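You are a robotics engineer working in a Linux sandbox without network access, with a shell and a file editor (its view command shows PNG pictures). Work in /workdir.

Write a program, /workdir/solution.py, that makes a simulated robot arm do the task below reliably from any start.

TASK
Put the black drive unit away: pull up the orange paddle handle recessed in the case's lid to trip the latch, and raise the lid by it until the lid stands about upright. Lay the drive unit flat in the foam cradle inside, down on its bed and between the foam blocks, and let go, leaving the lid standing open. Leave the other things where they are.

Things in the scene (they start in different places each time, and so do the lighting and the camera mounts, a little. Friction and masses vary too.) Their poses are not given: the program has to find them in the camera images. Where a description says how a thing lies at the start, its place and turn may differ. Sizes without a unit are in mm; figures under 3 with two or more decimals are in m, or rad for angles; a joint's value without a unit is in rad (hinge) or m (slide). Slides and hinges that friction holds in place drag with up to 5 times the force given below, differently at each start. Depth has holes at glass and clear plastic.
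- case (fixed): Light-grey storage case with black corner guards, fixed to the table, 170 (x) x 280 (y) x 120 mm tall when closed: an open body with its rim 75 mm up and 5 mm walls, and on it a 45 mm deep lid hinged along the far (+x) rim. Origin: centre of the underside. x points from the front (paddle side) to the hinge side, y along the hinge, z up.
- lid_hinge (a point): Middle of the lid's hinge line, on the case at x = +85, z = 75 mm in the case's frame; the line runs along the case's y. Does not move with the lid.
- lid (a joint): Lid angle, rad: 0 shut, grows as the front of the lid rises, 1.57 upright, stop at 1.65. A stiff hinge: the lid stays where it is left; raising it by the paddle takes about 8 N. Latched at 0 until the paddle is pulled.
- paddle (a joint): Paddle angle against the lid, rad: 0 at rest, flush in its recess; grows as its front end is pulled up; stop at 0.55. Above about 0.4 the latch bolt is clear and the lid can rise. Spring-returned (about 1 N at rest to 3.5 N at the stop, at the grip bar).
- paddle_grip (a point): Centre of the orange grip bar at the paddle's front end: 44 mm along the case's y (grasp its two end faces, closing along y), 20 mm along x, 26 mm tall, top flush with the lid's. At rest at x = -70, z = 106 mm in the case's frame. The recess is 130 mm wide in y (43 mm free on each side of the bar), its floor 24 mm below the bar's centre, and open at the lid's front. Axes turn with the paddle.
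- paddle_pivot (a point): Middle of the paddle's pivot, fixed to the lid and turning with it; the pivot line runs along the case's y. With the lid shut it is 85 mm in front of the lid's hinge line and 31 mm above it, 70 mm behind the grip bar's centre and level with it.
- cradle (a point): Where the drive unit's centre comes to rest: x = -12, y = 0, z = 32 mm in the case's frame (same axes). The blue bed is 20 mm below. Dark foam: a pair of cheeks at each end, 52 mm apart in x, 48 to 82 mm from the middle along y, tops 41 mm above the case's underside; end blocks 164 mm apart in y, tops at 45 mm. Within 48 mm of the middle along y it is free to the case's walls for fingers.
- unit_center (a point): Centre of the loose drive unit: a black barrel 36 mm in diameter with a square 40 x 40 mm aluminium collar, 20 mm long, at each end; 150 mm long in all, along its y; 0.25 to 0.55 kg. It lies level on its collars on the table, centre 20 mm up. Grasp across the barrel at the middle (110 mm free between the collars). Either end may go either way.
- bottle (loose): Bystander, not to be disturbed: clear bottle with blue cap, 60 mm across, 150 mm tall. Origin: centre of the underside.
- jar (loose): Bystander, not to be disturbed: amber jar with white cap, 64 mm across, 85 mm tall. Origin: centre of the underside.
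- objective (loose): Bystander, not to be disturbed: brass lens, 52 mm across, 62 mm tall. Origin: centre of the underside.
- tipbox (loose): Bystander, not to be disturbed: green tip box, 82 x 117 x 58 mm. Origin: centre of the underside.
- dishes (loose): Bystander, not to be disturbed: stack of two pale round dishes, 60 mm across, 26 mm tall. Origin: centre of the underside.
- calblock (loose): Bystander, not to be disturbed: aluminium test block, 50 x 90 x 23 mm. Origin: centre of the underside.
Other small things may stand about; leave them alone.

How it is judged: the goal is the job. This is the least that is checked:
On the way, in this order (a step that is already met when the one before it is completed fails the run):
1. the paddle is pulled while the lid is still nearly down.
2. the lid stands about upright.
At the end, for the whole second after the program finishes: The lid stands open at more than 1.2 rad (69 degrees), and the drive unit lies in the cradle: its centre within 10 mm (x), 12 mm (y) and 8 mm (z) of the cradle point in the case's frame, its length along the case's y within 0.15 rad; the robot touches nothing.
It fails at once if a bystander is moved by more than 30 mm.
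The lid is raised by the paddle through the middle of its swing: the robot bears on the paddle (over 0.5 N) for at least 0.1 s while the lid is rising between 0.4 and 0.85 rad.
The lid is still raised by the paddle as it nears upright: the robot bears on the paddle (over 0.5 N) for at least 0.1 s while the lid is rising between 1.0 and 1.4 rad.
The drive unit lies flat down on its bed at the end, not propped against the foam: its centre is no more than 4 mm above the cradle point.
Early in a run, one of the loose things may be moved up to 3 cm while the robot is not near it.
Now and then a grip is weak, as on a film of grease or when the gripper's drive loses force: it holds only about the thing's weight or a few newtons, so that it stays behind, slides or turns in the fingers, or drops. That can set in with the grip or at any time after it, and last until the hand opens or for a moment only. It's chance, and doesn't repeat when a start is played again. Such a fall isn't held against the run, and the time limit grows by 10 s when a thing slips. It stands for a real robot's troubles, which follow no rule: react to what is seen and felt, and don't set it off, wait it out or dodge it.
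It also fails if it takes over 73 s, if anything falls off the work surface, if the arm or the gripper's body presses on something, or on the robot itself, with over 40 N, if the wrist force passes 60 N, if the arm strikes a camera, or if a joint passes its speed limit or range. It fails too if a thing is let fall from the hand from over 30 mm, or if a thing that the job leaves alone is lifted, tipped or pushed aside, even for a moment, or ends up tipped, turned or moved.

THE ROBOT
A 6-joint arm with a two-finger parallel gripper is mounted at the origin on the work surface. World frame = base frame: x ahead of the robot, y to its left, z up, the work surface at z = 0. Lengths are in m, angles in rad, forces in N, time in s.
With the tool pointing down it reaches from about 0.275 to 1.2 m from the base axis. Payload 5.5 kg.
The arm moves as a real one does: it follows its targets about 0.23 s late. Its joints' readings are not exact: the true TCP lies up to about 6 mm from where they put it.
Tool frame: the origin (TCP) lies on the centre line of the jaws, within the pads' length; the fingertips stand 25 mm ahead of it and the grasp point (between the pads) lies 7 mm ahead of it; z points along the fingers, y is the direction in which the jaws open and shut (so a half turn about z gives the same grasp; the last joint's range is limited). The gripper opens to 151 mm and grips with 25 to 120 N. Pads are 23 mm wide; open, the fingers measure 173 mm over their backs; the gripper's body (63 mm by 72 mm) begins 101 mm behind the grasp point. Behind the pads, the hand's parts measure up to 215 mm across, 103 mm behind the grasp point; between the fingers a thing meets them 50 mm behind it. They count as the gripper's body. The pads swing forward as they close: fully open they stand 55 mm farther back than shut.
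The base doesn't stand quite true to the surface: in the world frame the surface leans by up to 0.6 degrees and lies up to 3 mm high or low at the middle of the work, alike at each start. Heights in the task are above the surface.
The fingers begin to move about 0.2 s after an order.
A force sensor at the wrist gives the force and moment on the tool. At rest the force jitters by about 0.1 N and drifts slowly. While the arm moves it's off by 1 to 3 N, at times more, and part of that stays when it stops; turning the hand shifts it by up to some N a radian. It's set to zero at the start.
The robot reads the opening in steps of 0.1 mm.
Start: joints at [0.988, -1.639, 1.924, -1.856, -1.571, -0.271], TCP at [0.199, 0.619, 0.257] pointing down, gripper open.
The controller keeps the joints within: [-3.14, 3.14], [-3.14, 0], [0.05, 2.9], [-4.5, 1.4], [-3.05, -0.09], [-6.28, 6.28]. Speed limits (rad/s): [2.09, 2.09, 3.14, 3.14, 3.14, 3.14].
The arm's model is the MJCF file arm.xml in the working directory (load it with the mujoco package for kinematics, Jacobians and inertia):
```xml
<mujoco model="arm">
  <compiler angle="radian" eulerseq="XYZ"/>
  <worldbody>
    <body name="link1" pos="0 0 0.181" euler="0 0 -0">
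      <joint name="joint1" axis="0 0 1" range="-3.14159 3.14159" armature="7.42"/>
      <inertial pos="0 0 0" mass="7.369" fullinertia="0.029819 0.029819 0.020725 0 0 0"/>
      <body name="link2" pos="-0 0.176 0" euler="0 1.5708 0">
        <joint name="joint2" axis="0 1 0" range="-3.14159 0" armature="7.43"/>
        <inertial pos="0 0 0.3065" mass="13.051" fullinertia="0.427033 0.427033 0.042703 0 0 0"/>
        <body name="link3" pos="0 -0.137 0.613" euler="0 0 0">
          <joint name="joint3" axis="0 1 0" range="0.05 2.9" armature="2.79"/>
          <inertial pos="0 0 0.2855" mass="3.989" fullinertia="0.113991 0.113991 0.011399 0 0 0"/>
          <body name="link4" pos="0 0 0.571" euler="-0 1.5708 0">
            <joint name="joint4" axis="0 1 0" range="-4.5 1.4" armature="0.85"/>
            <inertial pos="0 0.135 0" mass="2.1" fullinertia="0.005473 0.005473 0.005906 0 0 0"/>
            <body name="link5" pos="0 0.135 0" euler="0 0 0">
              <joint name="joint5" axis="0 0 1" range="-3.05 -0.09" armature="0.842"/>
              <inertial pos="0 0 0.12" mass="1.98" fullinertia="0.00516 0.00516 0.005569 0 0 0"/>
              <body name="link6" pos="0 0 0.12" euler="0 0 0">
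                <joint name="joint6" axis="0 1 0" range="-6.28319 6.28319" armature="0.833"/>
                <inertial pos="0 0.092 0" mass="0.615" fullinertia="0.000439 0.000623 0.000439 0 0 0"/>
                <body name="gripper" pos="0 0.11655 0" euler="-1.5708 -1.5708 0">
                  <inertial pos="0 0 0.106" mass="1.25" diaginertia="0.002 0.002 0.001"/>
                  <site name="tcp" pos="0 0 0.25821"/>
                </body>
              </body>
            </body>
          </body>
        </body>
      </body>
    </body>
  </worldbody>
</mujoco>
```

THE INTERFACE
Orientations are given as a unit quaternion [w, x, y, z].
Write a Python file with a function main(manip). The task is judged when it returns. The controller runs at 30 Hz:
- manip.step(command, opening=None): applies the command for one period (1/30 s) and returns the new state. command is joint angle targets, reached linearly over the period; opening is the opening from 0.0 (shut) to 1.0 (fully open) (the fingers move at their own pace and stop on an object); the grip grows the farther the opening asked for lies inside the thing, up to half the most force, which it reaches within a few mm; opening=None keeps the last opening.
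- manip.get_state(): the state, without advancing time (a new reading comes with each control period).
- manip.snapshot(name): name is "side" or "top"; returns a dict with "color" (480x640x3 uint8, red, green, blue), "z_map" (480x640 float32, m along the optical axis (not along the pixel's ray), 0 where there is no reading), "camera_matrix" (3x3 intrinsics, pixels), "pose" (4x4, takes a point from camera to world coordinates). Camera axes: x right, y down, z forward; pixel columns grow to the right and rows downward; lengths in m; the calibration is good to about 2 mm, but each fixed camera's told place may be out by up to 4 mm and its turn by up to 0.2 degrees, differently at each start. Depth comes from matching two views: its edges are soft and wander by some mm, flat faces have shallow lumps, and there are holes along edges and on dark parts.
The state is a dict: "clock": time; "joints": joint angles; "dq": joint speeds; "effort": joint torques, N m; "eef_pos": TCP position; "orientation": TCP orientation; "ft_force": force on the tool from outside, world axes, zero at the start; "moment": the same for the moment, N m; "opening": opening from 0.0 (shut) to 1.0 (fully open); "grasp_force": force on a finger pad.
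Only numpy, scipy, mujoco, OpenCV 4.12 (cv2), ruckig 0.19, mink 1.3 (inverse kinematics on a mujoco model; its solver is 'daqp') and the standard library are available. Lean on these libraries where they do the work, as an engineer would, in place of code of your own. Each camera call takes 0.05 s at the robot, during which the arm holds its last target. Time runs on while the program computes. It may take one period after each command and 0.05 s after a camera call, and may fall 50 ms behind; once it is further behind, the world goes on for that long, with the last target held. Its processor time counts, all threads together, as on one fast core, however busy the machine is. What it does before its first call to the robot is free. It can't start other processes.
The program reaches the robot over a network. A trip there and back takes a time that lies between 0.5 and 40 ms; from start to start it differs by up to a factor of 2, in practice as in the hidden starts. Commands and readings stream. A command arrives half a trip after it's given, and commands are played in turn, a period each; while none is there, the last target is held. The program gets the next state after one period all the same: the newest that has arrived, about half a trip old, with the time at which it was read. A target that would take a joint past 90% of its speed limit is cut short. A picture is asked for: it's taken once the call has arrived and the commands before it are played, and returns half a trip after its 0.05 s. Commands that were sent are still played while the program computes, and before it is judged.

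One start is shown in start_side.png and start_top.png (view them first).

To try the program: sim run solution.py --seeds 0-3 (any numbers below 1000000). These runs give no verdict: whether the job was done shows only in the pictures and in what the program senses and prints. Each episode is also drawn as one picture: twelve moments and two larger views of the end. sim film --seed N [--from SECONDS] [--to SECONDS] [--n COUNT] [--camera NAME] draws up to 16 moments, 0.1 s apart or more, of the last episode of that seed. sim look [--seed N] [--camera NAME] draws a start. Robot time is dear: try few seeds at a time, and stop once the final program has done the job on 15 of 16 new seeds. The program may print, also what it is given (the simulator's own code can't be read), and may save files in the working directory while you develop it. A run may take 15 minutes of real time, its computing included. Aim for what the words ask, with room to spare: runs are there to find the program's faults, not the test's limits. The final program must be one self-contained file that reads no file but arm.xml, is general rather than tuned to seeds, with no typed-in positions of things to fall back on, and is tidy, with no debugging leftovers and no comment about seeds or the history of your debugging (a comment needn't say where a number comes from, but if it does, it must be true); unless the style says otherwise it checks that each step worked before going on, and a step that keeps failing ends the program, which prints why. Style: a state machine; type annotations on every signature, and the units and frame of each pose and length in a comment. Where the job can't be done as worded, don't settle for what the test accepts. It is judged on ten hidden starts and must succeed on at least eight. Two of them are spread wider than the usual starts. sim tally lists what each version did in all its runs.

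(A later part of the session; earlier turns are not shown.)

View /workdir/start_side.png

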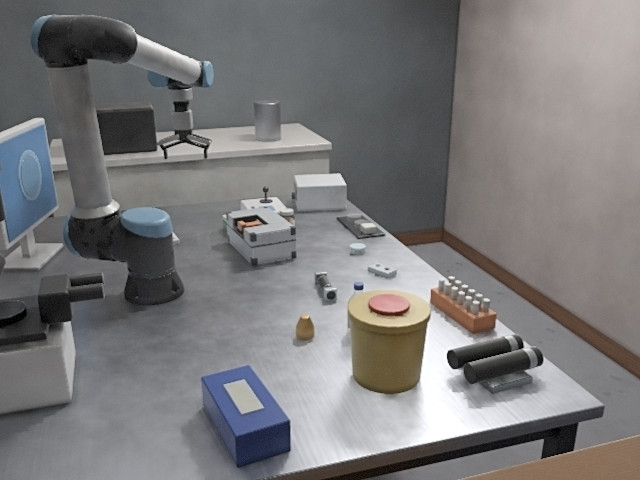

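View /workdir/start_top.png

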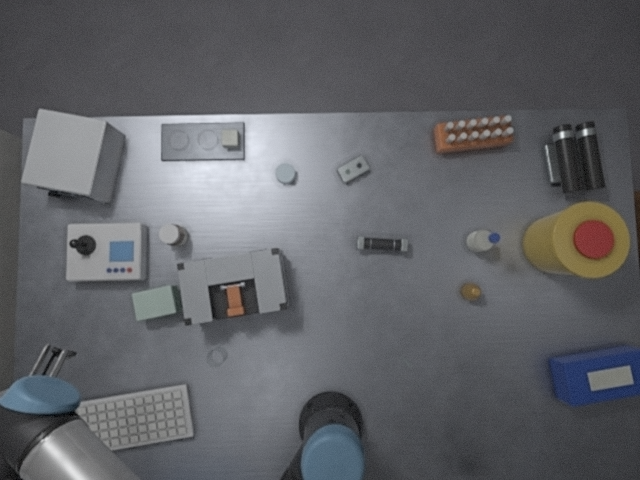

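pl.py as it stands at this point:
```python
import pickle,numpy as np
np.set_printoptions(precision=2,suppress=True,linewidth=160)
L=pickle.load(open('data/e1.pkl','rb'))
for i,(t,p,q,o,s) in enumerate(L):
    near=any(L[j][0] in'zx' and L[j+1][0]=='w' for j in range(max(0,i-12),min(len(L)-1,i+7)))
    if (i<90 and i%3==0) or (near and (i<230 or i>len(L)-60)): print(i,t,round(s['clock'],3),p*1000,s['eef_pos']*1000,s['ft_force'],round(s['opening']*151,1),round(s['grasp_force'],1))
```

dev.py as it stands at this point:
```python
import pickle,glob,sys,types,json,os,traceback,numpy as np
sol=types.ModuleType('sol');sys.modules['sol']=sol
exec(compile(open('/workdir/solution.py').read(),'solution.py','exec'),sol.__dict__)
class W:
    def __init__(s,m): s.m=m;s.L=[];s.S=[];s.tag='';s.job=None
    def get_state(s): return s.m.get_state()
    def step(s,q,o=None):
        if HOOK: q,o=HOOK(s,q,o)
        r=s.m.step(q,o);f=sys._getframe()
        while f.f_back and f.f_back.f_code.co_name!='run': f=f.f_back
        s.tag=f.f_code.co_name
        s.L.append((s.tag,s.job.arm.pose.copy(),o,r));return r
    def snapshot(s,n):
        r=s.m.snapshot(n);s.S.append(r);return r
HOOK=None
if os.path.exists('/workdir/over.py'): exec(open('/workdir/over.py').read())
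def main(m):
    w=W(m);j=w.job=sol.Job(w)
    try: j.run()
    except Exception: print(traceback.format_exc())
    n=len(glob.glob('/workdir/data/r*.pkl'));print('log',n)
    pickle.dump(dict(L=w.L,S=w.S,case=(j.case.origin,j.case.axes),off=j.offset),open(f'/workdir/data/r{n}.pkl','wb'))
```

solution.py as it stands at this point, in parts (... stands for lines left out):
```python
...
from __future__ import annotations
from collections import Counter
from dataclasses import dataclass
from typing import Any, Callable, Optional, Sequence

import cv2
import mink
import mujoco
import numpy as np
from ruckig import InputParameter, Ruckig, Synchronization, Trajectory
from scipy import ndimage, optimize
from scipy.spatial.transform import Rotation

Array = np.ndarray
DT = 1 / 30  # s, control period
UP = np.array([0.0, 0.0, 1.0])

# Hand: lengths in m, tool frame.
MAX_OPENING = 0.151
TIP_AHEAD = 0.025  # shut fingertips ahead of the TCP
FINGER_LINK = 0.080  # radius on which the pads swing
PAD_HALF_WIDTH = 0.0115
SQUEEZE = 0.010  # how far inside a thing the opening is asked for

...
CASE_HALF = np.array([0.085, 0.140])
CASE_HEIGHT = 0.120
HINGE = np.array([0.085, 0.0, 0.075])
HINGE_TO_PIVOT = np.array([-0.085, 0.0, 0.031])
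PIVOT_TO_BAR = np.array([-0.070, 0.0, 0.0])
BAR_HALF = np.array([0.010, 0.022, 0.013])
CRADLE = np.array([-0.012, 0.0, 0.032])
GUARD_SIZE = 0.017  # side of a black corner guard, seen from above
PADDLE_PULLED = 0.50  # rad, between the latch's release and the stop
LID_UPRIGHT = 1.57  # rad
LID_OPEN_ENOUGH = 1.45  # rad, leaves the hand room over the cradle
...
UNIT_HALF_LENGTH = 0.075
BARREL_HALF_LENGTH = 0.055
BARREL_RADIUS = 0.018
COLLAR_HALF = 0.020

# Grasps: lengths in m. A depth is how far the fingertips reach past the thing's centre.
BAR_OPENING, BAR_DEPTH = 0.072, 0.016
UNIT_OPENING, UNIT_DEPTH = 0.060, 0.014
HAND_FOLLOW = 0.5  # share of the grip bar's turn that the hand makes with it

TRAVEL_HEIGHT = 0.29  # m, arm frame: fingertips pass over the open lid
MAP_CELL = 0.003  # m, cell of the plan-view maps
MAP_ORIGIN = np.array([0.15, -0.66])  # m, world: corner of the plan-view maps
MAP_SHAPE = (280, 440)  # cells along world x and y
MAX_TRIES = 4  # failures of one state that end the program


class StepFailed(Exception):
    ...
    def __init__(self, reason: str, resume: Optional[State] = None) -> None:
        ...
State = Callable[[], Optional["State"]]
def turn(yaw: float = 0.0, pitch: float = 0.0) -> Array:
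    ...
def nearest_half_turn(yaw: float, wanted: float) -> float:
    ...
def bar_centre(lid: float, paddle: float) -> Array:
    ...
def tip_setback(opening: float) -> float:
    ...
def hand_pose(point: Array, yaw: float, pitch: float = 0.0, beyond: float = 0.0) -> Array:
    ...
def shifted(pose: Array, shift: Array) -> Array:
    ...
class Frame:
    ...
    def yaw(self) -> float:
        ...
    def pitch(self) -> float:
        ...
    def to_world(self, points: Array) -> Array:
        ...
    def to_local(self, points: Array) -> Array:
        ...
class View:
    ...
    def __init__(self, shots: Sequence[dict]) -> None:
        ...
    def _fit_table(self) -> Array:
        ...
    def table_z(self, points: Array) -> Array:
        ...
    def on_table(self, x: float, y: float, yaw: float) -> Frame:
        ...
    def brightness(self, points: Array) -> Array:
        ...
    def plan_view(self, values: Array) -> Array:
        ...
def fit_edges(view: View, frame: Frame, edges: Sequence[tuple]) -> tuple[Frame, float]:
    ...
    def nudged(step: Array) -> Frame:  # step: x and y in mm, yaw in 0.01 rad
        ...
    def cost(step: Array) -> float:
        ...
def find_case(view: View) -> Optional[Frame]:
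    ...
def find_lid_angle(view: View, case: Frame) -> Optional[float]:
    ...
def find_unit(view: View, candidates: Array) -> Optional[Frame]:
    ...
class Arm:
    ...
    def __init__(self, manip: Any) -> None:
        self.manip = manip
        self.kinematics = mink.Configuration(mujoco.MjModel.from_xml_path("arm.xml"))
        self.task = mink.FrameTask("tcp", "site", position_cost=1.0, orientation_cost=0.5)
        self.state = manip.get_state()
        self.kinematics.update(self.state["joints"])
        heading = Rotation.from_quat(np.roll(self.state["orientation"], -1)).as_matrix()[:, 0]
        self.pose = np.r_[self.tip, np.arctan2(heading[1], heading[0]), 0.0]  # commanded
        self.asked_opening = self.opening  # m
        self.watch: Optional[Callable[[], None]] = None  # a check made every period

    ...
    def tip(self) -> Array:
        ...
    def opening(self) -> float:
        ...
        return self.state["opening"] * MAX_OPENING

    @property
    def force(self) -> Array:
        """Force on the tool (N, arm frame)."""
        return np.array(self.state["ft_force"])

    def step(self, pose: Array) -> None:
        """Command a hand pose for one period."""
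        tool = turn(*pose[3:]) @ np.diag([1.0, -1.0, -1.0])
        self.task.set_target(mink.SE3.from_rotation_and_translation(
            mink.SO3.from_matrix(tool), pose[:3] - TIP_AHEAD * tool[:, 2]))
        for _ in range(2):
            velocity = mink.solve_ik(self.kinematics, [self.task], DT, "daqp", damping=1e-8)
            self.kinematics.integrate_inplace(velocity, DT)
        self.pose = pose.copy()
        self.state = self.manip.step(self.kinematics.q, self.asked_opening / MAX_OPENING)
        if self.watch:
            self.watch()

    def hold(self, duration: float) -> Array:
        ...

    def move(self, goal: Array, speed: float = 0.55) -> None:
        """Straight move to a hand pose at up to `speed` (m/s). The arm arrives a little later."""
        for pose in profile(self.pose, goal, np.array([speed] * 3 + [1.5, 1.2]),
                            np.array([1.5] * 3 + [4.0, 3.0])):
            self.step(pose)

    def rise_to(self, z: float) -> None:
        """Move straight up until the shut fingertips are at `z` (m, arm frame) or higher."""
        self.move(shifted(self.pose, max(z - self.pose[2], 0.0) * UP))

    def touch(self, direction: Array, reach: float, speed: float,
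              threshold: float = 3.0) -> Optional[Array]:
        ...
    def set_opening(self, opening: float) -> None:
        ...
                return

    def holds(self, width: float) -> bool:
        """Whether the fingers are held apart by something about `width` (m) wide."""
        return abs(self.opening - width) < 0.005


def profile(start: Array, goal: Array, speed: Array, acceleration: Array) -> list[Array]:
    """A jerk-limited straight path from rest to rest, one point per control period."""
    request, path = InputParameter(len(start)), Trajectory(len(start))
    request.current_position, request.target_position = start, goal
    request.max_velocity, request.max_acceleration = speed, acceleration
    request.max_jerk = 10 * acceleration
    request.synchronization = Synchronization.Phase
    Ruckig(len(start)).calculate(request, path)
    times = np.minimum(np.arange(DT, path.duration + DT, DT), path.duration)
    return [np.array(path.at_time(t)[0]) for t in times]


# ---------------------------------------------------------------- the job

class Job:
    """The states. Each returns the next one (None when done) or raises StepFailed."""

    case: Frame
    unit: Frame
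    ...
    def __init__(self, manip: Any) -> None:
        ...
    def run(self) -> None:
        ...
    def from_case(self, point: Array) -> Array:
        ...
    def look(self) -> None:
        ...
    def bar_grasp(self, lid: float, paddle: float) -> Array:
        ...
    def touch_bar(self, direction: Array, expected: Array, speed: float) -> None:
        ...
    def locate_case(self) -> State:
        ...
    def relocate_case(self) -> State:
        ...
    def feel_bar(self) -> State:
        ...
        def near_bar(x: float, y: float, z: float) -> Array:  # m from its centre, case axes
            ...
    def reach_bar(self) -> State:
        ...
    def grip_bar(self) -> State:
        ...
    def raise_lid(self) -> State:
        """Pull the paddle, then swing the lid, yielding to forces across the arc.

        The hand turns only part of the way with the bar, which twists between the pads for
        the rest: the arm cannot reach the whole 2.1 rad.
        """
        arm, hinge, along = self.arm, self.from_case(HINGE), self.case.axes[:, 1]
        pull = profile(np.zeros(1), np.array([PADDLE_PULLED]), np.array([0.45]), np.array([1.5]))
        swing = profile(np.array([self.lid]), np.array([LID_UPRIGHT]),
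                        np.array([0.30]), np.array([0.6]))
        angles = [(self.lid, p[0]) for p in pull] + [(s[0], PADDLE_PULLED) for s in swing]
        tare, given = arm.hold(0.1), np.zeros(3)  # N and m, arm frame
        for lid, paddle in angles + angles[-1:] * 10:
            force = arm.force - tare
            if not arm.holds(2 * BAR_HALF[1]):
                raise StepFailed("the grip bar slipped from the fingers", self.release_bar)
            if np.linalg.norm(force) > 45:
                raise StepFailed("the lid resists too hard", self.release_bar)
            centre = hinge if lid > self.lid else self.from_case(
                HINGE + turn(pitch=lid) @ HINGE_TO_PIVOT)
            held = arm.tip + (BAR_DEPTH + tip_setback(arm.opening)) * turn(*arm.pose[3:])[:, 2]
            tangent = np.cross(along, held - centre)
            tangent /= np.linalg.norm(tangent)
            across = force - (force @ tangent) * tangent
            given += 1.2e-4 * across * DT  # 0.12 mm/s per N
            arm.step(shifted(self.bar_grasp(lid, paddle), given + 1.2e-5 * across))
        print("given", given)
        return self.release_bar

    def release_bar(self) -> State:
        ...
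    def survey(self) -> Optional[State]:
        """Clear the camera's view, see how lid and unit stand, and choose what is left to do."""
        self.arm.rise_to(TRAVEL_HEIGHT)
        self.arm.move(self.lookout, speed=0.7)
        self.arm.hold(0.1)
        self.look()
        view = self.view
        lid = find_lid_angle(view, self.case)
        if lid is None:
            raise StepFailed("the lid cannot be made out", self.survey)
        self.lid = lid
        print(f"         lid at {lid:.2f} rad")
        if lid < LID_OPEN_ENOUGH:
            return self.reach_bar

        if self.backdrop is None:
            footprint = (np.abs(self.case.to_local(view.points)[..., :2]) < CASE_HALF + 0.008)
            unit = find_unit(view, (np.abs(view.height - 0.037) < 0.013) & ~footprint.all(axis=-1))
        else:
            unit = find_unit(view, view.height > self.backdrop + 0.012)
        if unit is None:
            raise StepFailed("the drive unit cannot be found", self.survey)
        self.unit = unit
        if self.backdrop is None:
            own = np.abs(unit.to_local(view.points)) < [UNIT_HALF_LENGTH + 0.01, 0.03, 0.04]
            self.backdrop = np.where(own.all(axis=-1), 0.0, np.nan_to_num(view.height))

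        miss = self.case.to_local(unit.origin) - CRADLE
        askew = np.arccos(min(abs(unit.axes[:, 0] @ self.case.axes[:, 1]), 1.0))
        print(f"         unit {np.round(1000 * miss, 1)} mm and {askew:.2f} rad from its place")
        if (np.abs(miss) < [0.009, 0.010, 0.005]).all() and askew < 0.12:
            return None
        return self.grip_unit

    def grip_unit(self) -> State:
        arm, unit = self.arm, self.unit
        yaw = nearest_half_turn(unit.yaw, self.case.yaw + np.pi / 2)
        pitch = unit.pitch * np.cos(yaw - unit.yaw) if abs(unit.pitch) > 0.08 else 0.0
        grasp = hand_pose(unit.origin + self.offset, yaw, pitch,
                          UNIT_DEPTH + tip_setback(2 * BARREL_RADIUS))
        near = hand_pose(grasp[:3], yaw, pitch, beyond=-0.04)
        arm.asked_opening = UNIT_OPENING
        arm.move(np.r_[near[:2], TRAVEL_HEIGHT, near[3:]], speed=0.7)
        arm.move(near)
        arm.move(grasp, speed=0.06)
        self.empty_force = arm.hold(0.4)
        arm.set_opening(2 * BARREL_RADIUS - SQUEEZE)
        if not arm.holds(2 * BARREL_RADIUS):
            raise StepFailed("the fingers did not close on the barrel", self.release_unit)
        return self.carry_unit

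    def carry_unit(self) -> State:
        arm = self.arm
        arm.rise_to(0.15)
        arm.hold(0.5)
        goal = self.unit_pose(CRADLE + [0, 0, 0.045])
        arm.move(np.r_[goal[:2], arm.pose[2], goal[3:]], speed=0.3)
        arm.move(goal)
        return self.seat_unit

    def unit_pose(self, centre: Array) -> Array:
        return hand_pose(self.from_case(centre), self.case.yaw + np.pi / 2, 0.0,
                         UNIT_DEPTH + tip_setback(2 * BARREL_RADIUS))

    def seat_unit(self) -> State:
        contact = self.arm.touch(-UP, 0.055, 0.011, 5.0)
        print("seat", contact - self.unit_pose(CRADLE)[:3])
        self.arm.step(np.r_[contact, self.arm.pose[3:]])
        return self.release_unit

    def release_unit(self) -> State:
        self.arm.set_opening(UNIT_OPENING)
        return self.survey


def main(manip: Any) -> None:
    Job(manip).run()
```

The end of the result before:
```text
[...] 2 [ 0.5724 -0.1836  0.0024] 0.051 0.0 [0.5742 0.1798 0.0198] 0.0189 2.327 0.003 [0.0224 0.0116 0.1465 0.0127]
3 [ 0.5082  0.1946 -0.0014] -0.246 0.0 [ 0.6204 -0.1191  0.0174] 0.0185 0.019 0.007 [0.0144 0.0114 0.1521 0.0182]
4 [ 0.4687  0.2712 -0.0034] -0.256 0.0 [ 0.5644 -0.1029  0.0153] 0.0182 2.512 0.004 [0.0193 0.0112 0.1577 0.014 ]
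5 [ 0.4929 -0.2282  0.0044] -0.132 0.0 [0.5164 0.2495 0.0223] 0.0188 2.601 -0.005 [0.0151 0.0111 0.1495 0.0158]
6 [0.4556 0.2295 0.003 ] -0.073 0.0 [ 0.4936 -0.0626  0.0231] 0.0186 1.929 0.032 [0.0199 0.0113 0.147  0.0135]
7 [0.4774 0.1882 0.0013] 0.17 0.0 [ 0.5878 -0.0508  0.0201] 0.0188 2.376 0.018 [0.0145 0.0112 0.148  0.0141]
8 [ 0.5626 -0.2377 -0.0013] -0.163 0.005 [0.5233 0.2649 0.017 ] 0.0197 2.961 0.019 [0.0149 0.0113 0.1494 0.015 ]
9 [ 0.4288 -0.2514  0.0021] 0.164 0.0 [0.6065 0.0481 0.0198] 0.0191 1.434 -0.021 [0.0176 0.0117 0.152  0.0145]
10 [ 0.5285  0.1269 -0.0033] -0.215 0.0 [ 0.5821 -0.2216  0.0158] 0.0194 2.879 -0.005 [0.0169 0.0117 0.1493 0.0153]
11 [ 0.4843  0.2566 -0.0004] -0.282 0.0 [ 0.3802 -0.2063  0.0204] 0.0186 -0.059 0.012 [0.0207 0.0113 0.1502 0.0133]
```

```bash
cd /workdir; sim run dev.py --seeds 0-0; cat > pl.py <<'E'
import pickle,sys,numpy as np
np.set_printoptions(precision=2,suppress=True,linewidth=200,floatmode='fixed')
d=pickle.load(open(f'data/r{sys.argv[1]}.pkl','rb'));o,A=d['case'];k=int(sys.argv[3])
from scipy.spatial.transform import Rotation as Ro
for i,(t,p,op,s) in enumerate(d['L']):
    if t in sys.argv[2].split(',') and i%k==0:
        tip=s['eef_pos']+Ro.from_quat(np.roll(s['orientation'],-1)).apply([0,0,.025])
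        c=(tip-o-d['off'])@A;F=s['ft_force']@A;x=''
        if t=='raise_lid':
            g=c+.019*np.array([np.sin(p[4]),0,np.cos(p[4])]);r=g-[.085,0,.075];R=np.linalg.norm(r);r/=R;x=f'ang {np.arctan2(r[2],-r[0]):.2f} R {R*1000:.1f} Fr {F@r:.1f} Ft {F@np.cross([0,1,0],r):.1f}'
        print(t[:7],f"{s['clock']:.2f}",c*1000,F,s['moment']@A,f"{s['opening']*151:.1f} {s['grasp_force']:.1f}",x)
E
python pl.py 0 grip_bar,raise_lid,release_bar 5
```

```text
seed 0: stopped at 28.84 s: the force at the wrist passed 60 N (28.84 s, 0.17 s of it while the program computed)
  peaks (forces smoothed over 0.04 s; joint_speed as a share of its limit): {'wrist_N': 62.35, 'joint_speed': 0.87}
  printed:
      0.0 s  locate_case
      0.0 s  feel_bar
             arm minus camera: [-6.3 -3.4 -3.5] mm
     10.0 s  grip_bar
     11.0 s  raise_lid
    given [ 0.0026617  -0.00010815 -0.0027071 ]
     18.8 s  release_bar
     19.9 s  survey
             lid at 1.64 rad
             unit [ 112.5 -356.1  -13.7] mm and 0.43 rad from its place
     21.9 s  grip_unit
     26.6 s  carry_unit
seed 0 drawn, picture: /workdir/pics/film_14_0.png
1 run
Traceback (most recent call last):
  File "/workdir/pl.py", line 3, in <module>
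    d=pickle.load(open(f'data/r{sys.argv[1]}.pkl','rb'));o,A=d['case'];k=int(sys.argv[3])
                  ~~~~^^^^^^^^^^^^^^^^^^^^^^^^^^^^^^^^^
FileNotFoundError: [Errno 2] No such file or directory: 'data/r0.pkl'
```

View /workdir/pics/film_14_0.png

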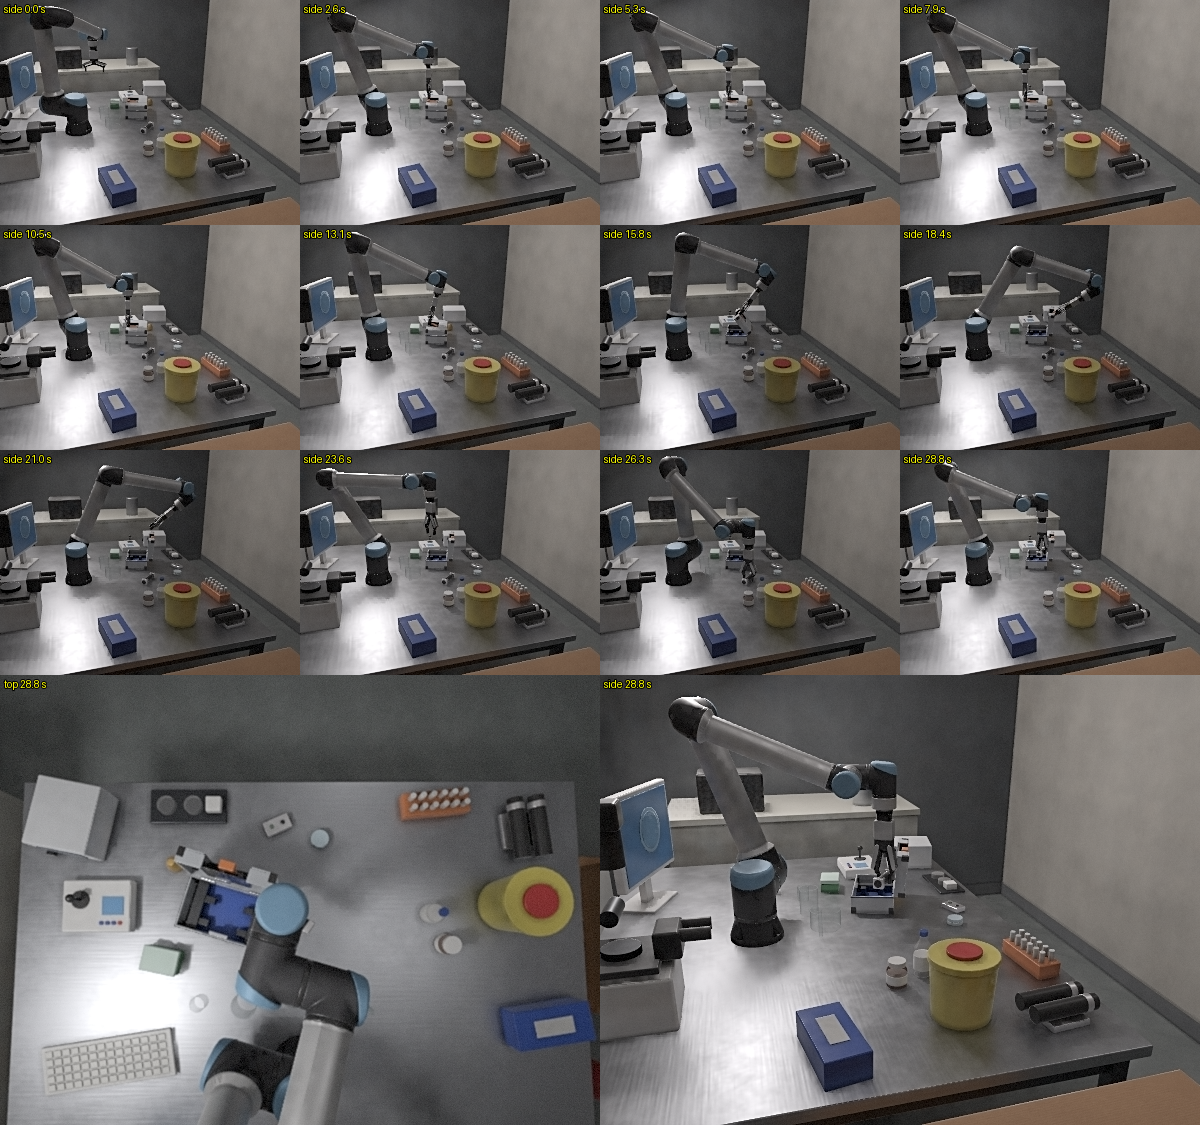

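```bash
cd /workdir; python - <<'E'
s=open('solution.py').read()
a=s.index('    def step(self, pose');b=s.index('    def hold(')
s=s[:a]+'''    def solve(self, pose: Array, near: Array) -> Array:
        """Joint angles (rad) for a hand pose, starting from the close-by angles `near`."""
        tool = turn(*pose[3:]) @ np.diag([1.0, -1.0, -1.0])
        self.task.set_target(mink.SE3.from_rotation_and_translation(
            mink.SO3.from_matrix(tool), pose[:3] - TIP_AHEAD * tool[:, 2]))
        self.kinematics.update(near)
        for _ in range(2):
            velocity = mink.solve_ik(self.kinematics, [self.task], DT, "daqp", damping=1e-8)
            self.kinematics.integrate_inplace(velocity, DT)
        return self.kinematics.q

    def step(self, pose: Array) -> None:
        """Command a hand pose for one period."""
        self.pose, self.joints = pose.copy(), self.solve(pose, self.joints)
        self.state = self.manip.step(self.joints, self.asked_opening / MAX_OPENING)
        if self.watch:
            self.watch()

'''+s[b:]
s=s.replace('''        self.kinematics.update(self.state["joints"])
''','''        self.joints = np.array(self.state["joints"])  # rad, commanded
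''')
a=s.index('    def move(');b=s.index('    def rise_to(')
s=s[:a]+'''    def move(self, goal: Array, speed: float = 0.7, acceleration: float = 1.5) -> None:
        """Straight move to a hand pose (limits in m/s and m/s^2). The arm arrives a bit later."""
        start, pieces = self.pose, 12
        joints = [self.joints]
        for pose in np.linspace(start, goal, pieces + 1)[1:]:
            joints.append(self.solve(pose, joints[-1]))
        joint_time = pieces * np.abs(np.diff(joints, axis=0) / JOINT_SPEEDS).max()  # s
        length = np.linalg.norm(goal[:3] - start[:3])
        top_rate = 1 / max(length / speed, joint_time, 1e-3)
        top_gain = 1 / max(length / acceleration, joint_time * 0.35, 1e-3)
        for share in profile(0.0, 1.0, top_rate, top_gain):
            self.step(start + share * (goal - start))

'''+s[b:]
a=s.index('def profile(');b=s.index('# ---------------------------------------------------------------- the job')
s=s[:a]+'''def profile(start: float, goal: float, speed: float, acceleration: float) -> list[float]:
    """A jerk-limited run of one coordinate from rest to rest, one value per control period."""
    request, path = InputParameter(1), Trajectory(1)
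    request.current_position, request.target_position = [start], [goal]
    request.max_velocity, request.max_acceleration = [speed], [acceleration]
    request.max_jerk = [10 * acceleration]
    Ruckig(1).calculate(request, path)
    times = np.minimum(np.arange(DT, path.duration + DT, DT), path.duration)
    return [path.at_time(t)[0][0] for t in times]


'''+s[b:]
s=s.replace("Ruckig, Synchronization, Trajectory","Ruckig, Trajectory")
s=s.replace("UP = np.array([0.0, 0.0, 1.0])\n","UP = np.array([0.0, 0.0, 1.0])\nJOINT_SPEEDS = 0.65 * np.array([2.09, 2.09, 3.14, 3.14, 3.14, 3.14])  # rad/s, allowed here\n")
a=s.index('        pull = profile');b=s.index('        tare, given')
s=s[:a]+'''        angles = [(self.lid, paddle) for paddle in profile(0.0, PADDLE_PULLED, 0.45, 1.5)]
        angles += [(lid, PADDLE_PULLED) for lid in profile(self.lid, LID_UPRIGHT, 0.30, 0.6)]
'''+s[b:]
s=s.replace(", speed=0.7)",")")
a=s.index('    def carry_unit');b=s.index('    def unit_pose')
s=s[:a]+'''    def carry_unit(self) -> State:
        arm = self.arm
        goal = self.unit_pose(CRADLE + [0, 0, 0.045])
        route = self.plan_carry(goal)
        arm.move(shifted(arm.pose, 0.015 * UP), speed=0.05)
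        arm.hold(0.5)
        for pose in route:
            arm.move(pose, speed=0.3, acceleration=0.8)
        arm.move(goal, speed=0.15, acceleration=0.8)
        return self.seat_unit

    def plan_carry(self, goal: Array) -> list[Array]:
        """Hand poses of the lowest free level route from over the hand to over `goal`."""
        heights = ndimage.maximum_filter(self.view.plan_view(self.backdrop), size=11)
        outline = np.array([(x, y, 0.0) for x in np.linspace(-1, 1, 9) * UNIT_HALF_LENGTH
                            for y in np.linspace(-1, 1, 5) * (0.06 if abs(x) < 0.04 else 0.02)])
        start = self.arm.pose
        side = np.sign(self.case.to_local(start[:3])[1])
        routes = [[start, goal]] + [[start, self.unit_pose(np.array([x, side * y, 0.0])), goal]
                                    for x, y in ((CRADLE[0], 0.24), (-0.05, 0.26))]

        def level(route: list[Array]) -> float:  # m above the table
            poses = np.concatenate([np.linspace(a, b, 20) for a, b in zip(route, route[1:])])
            swept = np.concatenate([p[:3] - self.offset + outline @ turn(p[3]).T for p in poses])
            cells = ((swept[:, :2] - MAP_ORIGIN) / MAP_CELL).T
            tallest = ndimage.map_coordinates(heights, cells, order=0).max()
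            return max(float(tallest), 0.09) + CARRY_CLEARANCE

        lowest = min(routes, key=lambda route: level(route) + 0.005 * len(route))
        z = self.from_case(level(lowest) * UP)[2]
        print("route", len(lowest), z)
        return [np.r_[pose[:2], z, pose[3:]] for pose in lowest]

'''+s[b:]
s=s.replace("MAP_CELL = 0.003","CARRY_CLEARANCE = 0.045  # m, fingertips over whatever the carried unit passes\nMAP_CELL = 0.003")
open('solution.py','w').write(s)
s=open('dev.py').read()
s=s.replace("        s.L.append((s.tag,s.job.arm.pose.copy(),o,r));return r","        s.L.append((s.tag,s.job.arm.pose.copy(),o,r))\n        if np.linalg.norm(r['ft_force'])>45 and not s.hit: s.hit=1;s.save()\n        return r\n    def save(s):\n        j=s.job;pickle.dump(dict(L=s.L,S=s.S,case=(j.case.origin,j.case.axes),off=j.offset),open(f'/workdir/data/r{s.n}.pkl','wb'))")
s=s[:s.index('def main')]+'''def main(m):
    w=W(m);w.hit=0;w.n=len(glob.glob('/workdir/data/r*.pkl'));open(f'/workdir/data/r{w.n}.pkl','wb').close();print('log',w.n)
    j=w.job=sol.Job(w)
    try: j.run()
    except Exception: print(traceback.format_exc())
    finally: w.save()
'''
open('dev.py','w').write(s)
E
sim run dev.py --seeds 0-0; python pl.py 0 grip_bar,raise_lid,release_bar 5;python pl.py 0 grip_unit,carry_unit,seat_unit,release_unit 6
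```

```text
seed 0: ran (41.78 s, 0.35 s of it while the program computed)
  peaks (forces smoothed over 0.04 s; joint_speed as a share of its limit): {'wrist_N': 20.85, 'joint_speed': 0.63}
  printed:
    log 0
      0.0 s  locate_case
      0.0 s  feel_bar
             arm minus camera: [-6.3 -3.4 -3.5] mm
      9.7 s  grip_bar
     10.7 s  raise_lid
    given [ 2.64243397e-03 -8.45230995e-05 -2.72303809e-03]
     18.5 s  release_bar
     19.6 s  survey
             lid at 1.64 rad
             unit [ 112.5 -356.   -13.7] mm and 0.43 rad from its place
     21.9 s  grip_unit
     26.9 s  carry_unit
    route 3 0.1301642558208713
     31.9 s  seat_unit
    seat [-9.80145292e-05 -1.63573754e-05 -1.89716229e-03]
     36.9 s  release_unit
     37.4 s  survey
             lid at 1.65 rad
             unit [-2.4  3.1 -1.2] mm and 0.10 rad from its place
    Done: the unit lies in the cradle and the lid stands open.
seed 0 drawn, picture: /workdir/pics/film_15_0.png
1 run
grip_ba 9.76 [-69.96  14.40  86.65] [  0.13 -15.22   4.46] [-5.75  0.15 -0.12] 72.1 7.4 
grip_ba 9.93 [-69.86  12.68  86.91] [ 0.68 -0.03 -0.01] [ 0.08 -0.01 -0.02] 72.0 0.0 
grip_ba 10.09 [-69.89   5.75  86.91] [ 0.97 -0.56  0.07] [-0.08 -0.02 -0.00] 72.0 0.0 
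grip_ba 10.26 [-69.90   1.74  86.92] [ 0.42 -0.80 -0.32] [-0.06 -0.01 -0.00] 72.0 0.0 
grip_ba 10.43 [-69.90   0.50  86.93] [ 0.88 -0.55  0.04] [-0.03 -0.01 -0.00] 72.0 0.0 
grip_ba 10.59 [-69.90   0.16  86.92] [ 0.79 -0.39 -0.09] [-0.02 -0.02  0.00] 47.0 0.0 
raise_l 10.76 [-69.88  -0.04  87.09] [-3.90 -4.51  8.19] [-1.66  1.52 -0.01] 42.5 60.8 ang 0.20 R 158.0 Fr 5.4 Ft 7.3
raise_l 10.93 [-69.88  -0.05  87.10] [-3.75 -4.19  7.91] [-1.57  1.49  0.01] 42.5 60.8 ang 0.20 R 157.9 Fr 5.2 Ft 7.0
raise_l 11.09 [-69.99  -0.09  87.32] [-1.86 -3.66  4.28] [-1.27  0.80  0.00] 42.4 60.6 ang 0.20 R 157.7 Fr 2.7 Ft 3.8
raise_l 11.26 [-70.26  -0.12  88.91] [ 3.07 -1.56 -4.60] [-0.29 -0.93 -0.02] 42.4 61.8 ang 0.21 R 157.6 Fr -4.0 Ft -3.9
raise_l 11.43 [-70.61  -0.17  92.32] [  8.34   0.82 -15.77] [ 0.70 -2.30 -0.14] 42.2 63.2 ang 0.23 R 158.0 Fr -11.7 Ft -13.4
raise_l 11.59 [-70.68  -0.17  96.79] [  6.66   2.08 -17.16] [ 0.77 -2.10 -0.29] 42.2 63.5 ang 0.26 R 158.4 Fr -10.8 Ft -14.9
raise_l 11.76 [-70.41  -0.13 101.67] [  4.56   1.00 -16.93] [ 0.57 -1.52 -0.31] 42.2 63.6 ang 0.29 R 158.8 Fr -9.2 Ft -14.9
raise_l 11.93 [-69.78  -0.08 106.60] [  2.41   0.63 -16.70] [ 0.44 -0.86 -0.31] 42.2 63.6 ang 0.32 R 158.9 Fr -7.6 Ft -15.1
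raise_l 12.09 [-68.82  -0.03 111.46] [ -1.38   0.74 -16.85] [ 0.21  0.05 -0.29] 42.2 63.6 ang 0.35 R 159.1 Fr -4.5 Ft -16.3
raise_l 12.26 [-67.75   0.03 115.66] [ -6.30   0.24 -13.84] [-0.12  1.49 -0.22] 42.2 63.7 ang 0.38 R 159.4 Fr 0.7 Ft -15.2
raise_l 12.43 [-67.13   0.06 118.03] [ -8.99  -0.76 -13.22] [-0.29  2.44 -0.17] 42.2 63.7 ang 0.39 R 159.7 Fr 3.2 Ft -15.7
raise_l 12.59 [-66.87   0.09 118.98] [ -9.24  -1.20 -13.10] [-0.47  2.54 -0.14] 42.2 63.7 ang 0.40 R 159.7 Fr 3.4 Ft -15.7
raise_l 12.76 [-66.37   0.11 120.42] [ -9.97  -1.85 -12.75] [-0.65  2.69 -0.09] 42.2 63.7 ang 0.41 R 159.5 Fr 4.0 Ft -15.7
raise_l 12.93 [-64.97   0.15 123.71] [ -8.83  -2.89 -13.44] [-0.86  2.30 -0.00] 42.2 63.6 ang 0.43 R 159.2 Fr 2.4 Ft -15.9
raise_l 13.09 [-62.51   0.20 129.05] [ -9.06  -2.60 -12.66] [-1.02  2.32  0.10] 42.2 63.5 ang 0.47 R 158.8 Fr 2.3 Ft -15.4
raise_l 13.26 [-59.26   0.24 135.57] [-10.67  -3.12 -11.93] [-1.13  2.51  0.17] 42.2 63.3 ang 0.52 R 158.6 Fr 3.4 Ft -15.7
raise_l 13.43 [-55.51   0.28 142.36] [-11.35  -2.99 -10.67] [-1.22  2.72  0.23] 42.2 63.2 ang 0.57 R 158.4 Fr 3.8 Ft -15.1
raise_l 13.59 [-51.40   0.31 149.08] [-11.74  -3.95 -10.47] [-1.28  2.86  0.30] 42.2 63.1 ang 0.62 R 158.3 Fr 3.5 Ft -15.3
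raise_l 13.76 [-46.94   0.35 155.63] [-12.56  -4.19  -9.00] [-1.37  3.11  0.36] 42.2 63.1 ang 0.67 R 158.2 Fr 4.3 Ft -14.8
raise_l 13.93 [-42.17   0.37 161.96] [-13.87  -5.16  -7.79] [-1.46  3.36  0.45] 42.2 63.1 ang 0.72 R 158.1 Fr 5.3 Ft -15.0
raise_l 14.09 [-37.10   0.40 168.04] [-14.88  -4.50  -5.81] [-1.50  3.50  0.49] 42.2 63.0 ang 0.77 R 158.0 Fr 6.6 Ft -14.5
raise_l 14.26 [-31.74   0.42 173.88] [-14.76  -4.99  -5.81] [-1.57  3.87  0.56] 42.2 63.0 ang 0.82 R 158.0 Fr 5.8 Ft -14.8
raise_l 14.43 [-26.11   0.44 179.43] [-15.75  -5.19  -4.01] [-1.64  4.08  0.67] 42.2 63.0 ang 0.87 R 158.0 Fr 7.1 Ft -14.6
raise_l 14.59 [-20.31   0.46 184.74] [-17.34  -5.12  -0.93] [-1.69  5.19  0.73] 42.2 63.0 ang 0.92 R 158.1 Fr 9.7 Ft -14.4
raise_l 14.76 [-14.28   0.47 189.81] [-18.97  -5.74   3.05] [-1.80  6.15  0.83] 42.2 63.3 ang 0.97 R 158.2 Fr 13.2 Ft -14.0
raise_l 14.93 [ -7.90   0.49 194.58] [-18.44  -6.42   4.15] [-1.81  6.25  0.92] 42.2 63.4 ang 1.02 R 158.4 Fr 13.1 Ft -13.6
raise_l 15.09 [ -1.20   0.49 199.00] [-17.85  -5.39   4.86] [-1.78  5.62  0.91] 42.2 63.4 ang 1.08 R 158.4 Fr 12.7 Ft -13.4
raise_l 15.26 [  5.74   0.49 202.99] [-15.31  -5.59   2.74] [-1.66  4.51  0.91] 42.2 63.4 ang 1.13 R 158.4 Fr 9.0 Ft -12.7
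raise_l 15.43 [ 12.86   0.49 206.50] [-12.78  -4.87   0.79] [-1.51  3.25  0.88] 42.2 63.3 ang 1.18 R 158.3 Fr 5.6 Ft -11.5
raise_l 15.59 [ 20.11   0.49 209.57] [-11.29  -5.16  -2.26] [-1.37  2.02  0.82] 42.2 63.2 ang 1.23 R 158.2 Fr 1.6 Ft -11.4
raise_l 15.76 [ 27.48   0.49 212.15] [-10.12  -4.15  -5.46] [-1.23  0.92  0.77] 42.2 63.0 ang 1.28 R 158.0 Fr -2.4 Ft -11.3
raise_l 15.93 [ 34.93   0.49 214.28] [-9.97 -3.78 -8.78] [-1.11 -0.03  0.71] 42.2 62.9 ang 1.33 R 157.7 Fr -6.2 Ft -11.8
raise_l 16.09 [ 42.48   0.49 215.98] [-10.00  -3.69 -10.65] [-1.06 -0.82  0.71] 42.2 63.2 ang 1.38 R 157.4 Fr -8.6 Ft -11.8
raise_l 16.26 [ 50.03   0.49 217.41] [-10.77  -4.83  -7.24] [-1.19  0.12  0.88] 42.2 63.5 ang 1.43 R 157.2 Fr -5.7 Ft -11.7
raise_l 16.43 [ 57.71   0.49 218.62] [-11.24  -6.01  -3.62] [-1.33  0.86  1.06] 42.2 63.6 ang 1.49 R 157.2 Fr -2.7 Ft -11.5
raise_l 16.59 [ 65.43   0.49 219.44] [-11.84  -5.49  -1.48] [-1.34  1.39  1.18] 42.2 63.7 ang 1.54 R 157.1 Fr -1.1 Ft -11.9
raise_l 16.76 [ 73.16   0.49 219.86] [-11.63  -5.06   0.33] [-1.33  1.73  1.23] 42.2 63.8 ang 1.59 R 157.1 Fr 0.1 Ft -11.6
raise_l 16.93 [ 80.90   0.49 219.89] [-10.46  -5.59   1.25] [-1.31  1.76  1.30] 42.2 63.8 ang 1.64 R 157.1 Fr 0.5 Ft -10.5
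raise_l 17.09 [ 88.62   0.47 219.52] [-9.64 -5.61  2.67] [-1.28  1.68  1.34] 42.2 63.8 ang 1.69 R 157.2 Fr 1.5 Ft -9.9
raise_l 17.26 [ 96.29   0.46 218.78] [-10.36  -5.73   2.40] [-1.23  1.74  1.33] 42.2 63.7 ang 1.74 R 157.2 Fr 0.6 Ft -10.6
raise_l 17.43 [103.91   0.44 217.62] [-10.51  -5.39   2.19] [-1.19  1.61  1.36] 42.2 63.7 ang 1.79 R 157.2 Fr -0.2 Ft -10.7
raise_l 17.59 [111.44   0.43 216.08] [-9.84 -4.98  2.53] [-1.13  1.44  1.38] 42.2 63.7 ang 1.84 R 157.2 Fr -0.2 Ft -10.2
raise_l 17.76 [118.63   0.43 214.48] [-11.21  -5.71  11.87] [-1.17  4.47  1.54] 42.2 64.0 ang 1.89 R 157.6 Fr 7.7 Ft -14.4
raise_l 17.93 [125.43   0.41 212.96] [-7.91 -5.27 18.28] [-1.18  5.73  1.63] 42.2 64.5 ang 1.94 R 158.3 Fr 14.2 Ft -13.9
raise_l 18.09 [130.49   0.40 211.42] [-7.51 -5.52 17.47] [-1.08  5.33  1.52] 42.2 64.5 ang 1.97 R 158.7 Fr 13.1 Ft -13.7
raise_l 18.26 [133.25   0.38 210.42] [-8.07 -5.45 14.84] [-1.00  4.77  1.46] 42.2 64.3 ang 1.99 R 158.8 Fr 10.3 Ft -13.4
raise_l 18.43 [134.20   0.38 210.08] [-8.73 -5.28 13.22] [-0.99  4.24  1.40] 42.2 64.1 ang 2.00 R 158.9 Fr 8.4 Ft -13.4
release 18.59 [134.46   0.37 210.00] [-9.52 -5.11 12.33] [-0.94  4.12  1.36] 42.2 63.9 
release 18.76 [134.05   0.32 210.25] [-8.72 -3.46  7.64] [-0.62  2.25  0.84] 42.2 63.8 
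release 18.93 [134.56   0.44 209.85] [ 0.68 -0.82 -0.48] [ 0.00 -2.76  0.03] 61.9 0.0 
release 19.09 [134.46   0.39 209.96] [ 0.48 -0.94 -0.75] [-0.01 -2.77  0.01] 72.0 0.0 
release 19.26 [134.44   0.38 210.00] [ 0.34 -0.76 -0.75] [ 0.00 -2.76  0.03] 72.0 0.0 
release 19.43 [137.93   0.40 212.22] [-0.93 -0.42 -1.82] [ 0.01 -2.77  0.02] 72.0 0.0 
release 19.59 [154.76   0.48 222.20] [ 0.34  0.01 -1.11] [ 0.01 -2.76  0.00] 72.0 0.0 
grip_un 22.47 [-392.92  278.98  293.63] [ 0.43  0.03 -0.10] [ 0.03  0.01 -0.01] 72.0 0.0 
grip_un 22.67 [-386.08  270.10  293.53] [-0.61  1.40  0.09] [0.25 0.20 0.01] 60.0 0.0 
grip_un 22.87 [-352.60  229.34  294.43] [ 0.21  3.43 -0.65] [ 0.26  0.19 -0.01] 60.0 0.0 
grip_un 23.07 [-294.68  158.53  295.65] [-1.52 -0.04  2.78] [ 0.07  0.02 -0.01] 60.0 0.0 
grip_un 23.27 [-230.22   77.58  295.83] [-0.51 -1.07  0.90] [-0.01 -0.01 -0.00] 60.0 0.0 
grip_un 23.47 [-165.35   -5.16  295.32] [ 0.65 -2.22 -0.34] [-0.02 -0.01  0.01] 60.0 0.0 
grip_un 23.67 [-100.94  -87.70  294.73] [-3.55 -0.14 -0.82] [-0.00  0.02 -0.00] 60.0 0.0 
grip_un 23.87 [ -36.75 -170.24  294.59] [0.34 0.27 0.14] [ 0.00  0.02 -0.00] 60.0 0.0 
grip_un 24.07 [  26.23 -252.39  295.04] [-1.11  0.58 -2.06] [-0.11 -0.15 -0.00] 60.0 0.0 
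grip_un 24.27 [  73.56 -317.86  295.03] [ 2.89 -1.57  0.47] [-0.32 -0.24  0.01] 60.0 0.0 
grip_un 24.47 [  93.28 -347.35  294.51] [ 0.33 -1.47  0.54] [-0.14 -0.09  0.01] 60.0 0.0 
grip_un 24.67 [  98.54 -354.86  283.53] [-0.70  0.20  2.37] [-0.02  0.01  0.00] 60.0 0.0 
grip_un 24.87 [ 101.61 -356.88  231.38] [-0.37  0.39  1.77] [0.01 0.03 0.01] 60.0 0.0 
grip_un 25.07 [ 103.75 -357.52  143.00] [ 1.52  0.32 -1.67] [ 0.02 -0.03 -0.00] 60.0 0.0 
grip_un 25.27 [ 102.11 -356.81   74.55] [ 0.82 -1.42 -2.09] [ 0.02  0.01 -0.00] 60.0 0.0 
grip_un 25.47 [ 100.78 -356.27   48.50] [ 0.36  0.41 -0.46] [ 0.03  0.05 -0.01] 60.0 0.0 
grip_un 25.67 [ 100.58 -356.14   35.59] [-0.46 -0.08  0.35] [ 0.03  0.01 -0.00] 60.0 0.0 
grip_un 25.87 [ 100.55 -356.09   23.52] [ 0.48 -0.04  0.03] [0.01 0.01 0.01] 60.0 0.0 
grip_un 26.07 [ 100.57 -356.05   11.62] [ 0.05 -0.44  0.40] [0.02 0.01 0.01] 60.0 0.0 
grip_un 26.27 [ 100.46 -355.99    4.46] [ 0.01  0.01 -0.44] [ 0.00  0.01 -0.01] 60.0 0.0 
grip_un 26.47 [ 100.50 -356.00    2.66] [ 0.25 -0.16  0.04] [-0.00  0.01 -0.01] 60.0 0.0 
grip_un 26.67 [ 100.53 -356.00    2.29] [ 0.06 -0.11 -0.01] [-0.01  0.02  0.01] 60.0 0.0 
grip_un 26.87 [ 101.17 -356.22    2.72] [ 0.48 -0.07  5.87] [ 0.17 -0.23  0.01] 33.2 61.2 
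carry_u 27.07 [ 101.18 -356.21    2.72] [ 0.57 -0.21  5.44] [-0.01 -0.23  0.00] 33.2 61.2 
carry_u 27.27 [ 100.12 -355.89    5.13] [ 0.57  0.10 -4.08] [-0.00  0.03  0.00] 33.2 61.1 
carry_u 27.47 [ 100.25 -355.95   12.53] [-0.09  0.34 -2.71] [ 0.01  0.02 -0.00] 33.2 61.1 
carry_u 27.67 [ 100.23 -355.95   15.99] [-0.11  0.11 -3.59] [0.00 0.02 0.00] 33.2 61.1 
carry_u 27.87 [ 100.17 -355.93   16.76] [-0.03 -0.14 -3.55] [ 0.00  0.04 -0.01] 33.2 61.1 
carry_u 28.07 [ 100.10 -355.92   17.10] [ 0.10 -0.00 -3.85] [0.01 0.03 0.01] 33.2 61.1 
carry_u 28.27 [  99.86 -355.89   25.53] [-0.83 -0.20 -5.30] [ 0.01  0.03 -0.01] 33.2 61.1 
carry_u 28.47 [ 100.33 -356.15   56.79] [-0.41 -0.96 -4.91] [0.02 0.01 0.00] 33.2 61.1 
carry_u 28.67 [ 100.97 -356.49   99.29] [ 0.62 -0.23 -2.09] [ 0.02  0.01 -0.01] 33.2 61.1 
carry_u 28.87 [ 100.49 -356.42  125.10] [-0.46 -0.32 -2.53] [ 0.01  0.04 -0.01] 33.2 61.1 
carry_u 29.07 [  98.31 -354.62  132.48] [ 1.34 -0.68 -2.86] [-0.13 -0.13 -0.00] 33.2 61.1 
carry_u 29.27 [  84.80 -340.57  134.14] [ 1.29 -1.84 -3.09] [-0.24 -0.19 -0.03] 33.2 61.1 
carry_u 29.47 [  54.37 -308.32  134.71] [ 0.15  0.19 -3.41] [-0.05 -0.06 -0.00] 33.2 61.1 
carry_u 29.67 [  19.15 -271.69  134.68] [-1.00  0.99 -4.81] [ 0.20  0.19 -0.00] 33.2 61.1 
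carry_u 29.87 [  -3.46 -249.20  134.36] [-1.13  0.98 -3.96] [0.19 0.23 0.00] 33.2 61.1 
carry_u 30.07 [ -10.80 -240.92  134.21] [-0.14 -0.73 -3.32] [-0.10  0.08  0.01] 33.2 61.1 
carry_u 30.27 [ -12.19 -224.14  134.22] [ 0.05 -0.59 -3.84] [-0.31  0.06  0.01] 33.2 61.1 
carry_u 30.47 [ -11.63 -183.79  134.51] [ 0.08 -1.17 -3.93] [-0.16  0.04  0.00] 33.2 61.1 
carry_u 30.67 [ -10.94 -129.02  134.91] [-0.76 -0.88 -2.98] [-0.04  0.03 -0.01] 33.2 61.1 
carry_u 30.87 [-10.73 -71.37 135.21] [-0.95  0.78 -3.29] [ 0.13  0.03 -0.00] 33.2 61.1 
carry_u 31.07 [-11.42 -26.50 135.06] [-0.74  1.04 -3.15] [0.29 0.04 0.00] 33.2 61.1 
carry_u 31.27 [-12.20  -6.53 134.71] [-0.13  1.37 -4.09] [ 0.15  0.02 -0.01] 33.2 61.1 
carry_u 31.47 [-12.18  -1.38 128.88] [-0.95  0.34 -1.76] [ 0.04  0.03 -0.01] 33.2 61.1 
carry_u 31.67 [-12.05  -0.28 107.57] [ 0.54  0.65 -2.85] [ 0.00  0.01 -0.01] 33.2 61.1 
carry_u 31.87 [-12.05  -0.08  80.80] [-0.68  0.58 -4.39] [ 0.00  0.03 -0.00] 33.2 61.1 
seat_un 32.07 [-12.33  -0.18  65.54] [-0.30  0.34 -3.89] [-0.02  0.04  0.01] 33.2 61.1 
seat_un 32.27 [-12.27  -0.13  61.65] [-0.13 -0.00 -3.49] [0.01 0.03 0.01] 33.2 61.1 
seat_un 32.47 [-12.22  -0.11  60.83] [-0.33  0.17 -3.10] [ 0.01  0.03 -0.00] 33.2 61.1 
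seat_un 32.67 [-12.21  -0.09  59.57] [-0.02 -0.27 -3.34] [ 0.01  0.02 -0.00] 33.2 61.1 
seat_un 32.87 [-12.20  -0.09  57.60] [-0.19 -0.13 -3.29] [ 0.01  0.03 -0.01] 33.2 61.1 
seat_un 33.07 [-12.20  -0.09  55.44] [-0.24  0.07 -3.02] [-0.01  0.05  0.00] 33.2 61.1 
seat_un 33.27 [-12.19  -0.09  53.25] [ 0.33  0.36 -3.15] [-0.00  0.04 -0.01] 33.2 61.1 
seat_un 33.47 [-12.18  -0.09  51.06] [-0.24  0.22 -3.17] [-0.00  0.03 -0.00] 33.2 61.1 
seat_un 33.67 [-12.17  -0.08  48.86] [ 0.07  0.05 -3.15] [-0.00  0.03  0.00] 33.2 61.1 
seat_un 33.87 [-12.17  -0.07  46.66] [ 0.03  0.04 -3.02] [ 0.01  0.04 -0.00] 33.2 61.1 
seat_un 34.07 [-12.16  -0.07  44.46] [-0.08 -0.01 -3.41] [-0.02  0.02  0.02] 33.2 61.1 
seat_un 34.27 [-12.15  -0.06  42.25] [ 0.01 -0.14 -3.35] [-0.01  0.02 -0.00] 33.2 61.1 
seat_un 34.47 [-12.13  -0.06  40.06] [ 0.10  0.02 -3.31] [-0.02  0.01 -0.00] 33.2 61.1 
seat_un 34.67 [-12.13  -0.05  37.86] [-0.10  0.36 -2.74] [0.01 0.04 0.01] 33.2 61.1 
seat_un 34.87 [-12.12  -0.05  35.66] [-0.25  0.45 -3.23] [-0.02  0.02  0.00] 33.2 61.1 
seat_un 35.07 [-12.10  -0.05  33.47] [ 0.01  0.09 -3.70] [-0.00  0.00 -0.01] 33.2 61.1 
seat_un 35.27 [-12.10  -0.04  31.26] [-0.14 -0.26 -3.24] [-0.00  0.04 -0.00] 33.2 61.1 
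seat_un 35.47 [-12.08  -0.03  29.07] [-0.36 -0.45 -3.26] [-0.01  0.03  0.00] 33.2 61.1 
seat_un 35.67 [-12.08  -0.04  26.86] [-0.02  0.04 -3.29] [-0.02  0.03  0.00] 33.2 61.1 
seat_un 35.87 [-12.06  -0.02  24.68] [-0.41  0.10 -3.25] [-0.01  0.03  0.00] 33.2 61.1 
seat_un 36.07 [-12.06  -0.02  22.47] [ 0.04  0.39 -2.86] [-0.00  0.03 -0.00] 33.2 61.1 
seat_un 36.27 [-12.04  -0.02  20.28] [-0.28  0.04 -3.35] [-0.01  0.02 -0.01] 33.2 61.1 
seat_un 36.47 [-12.04  -0.02  18.07] [-0.24  0.11 -3.42] [-0.00  0.02  0.01] 33.2 61.1 
seat_un 36.67 [-12.03  -0.01  15.87] [-0.27  0.04 -3.48] [-0.01  0.03 -0.02] 33.2 61.1 
seat_un 36.87 [-11.72   0.12  13.95] [-3.32 -2.00 12.47] [-0.66  1.15 -0.00] 33.2 63.0 
release 37.07 [-11.35   0.29  14.02] [1.10 0.65 1.87] [ 0.22 -0.43 -0.01] 33.2 61.7 
release 37.27 [-11.98   0.01  13.95] [ 0.07 -0.05  0.38] [ 0.01  0.02 -0.00] 52.8 0.0
```

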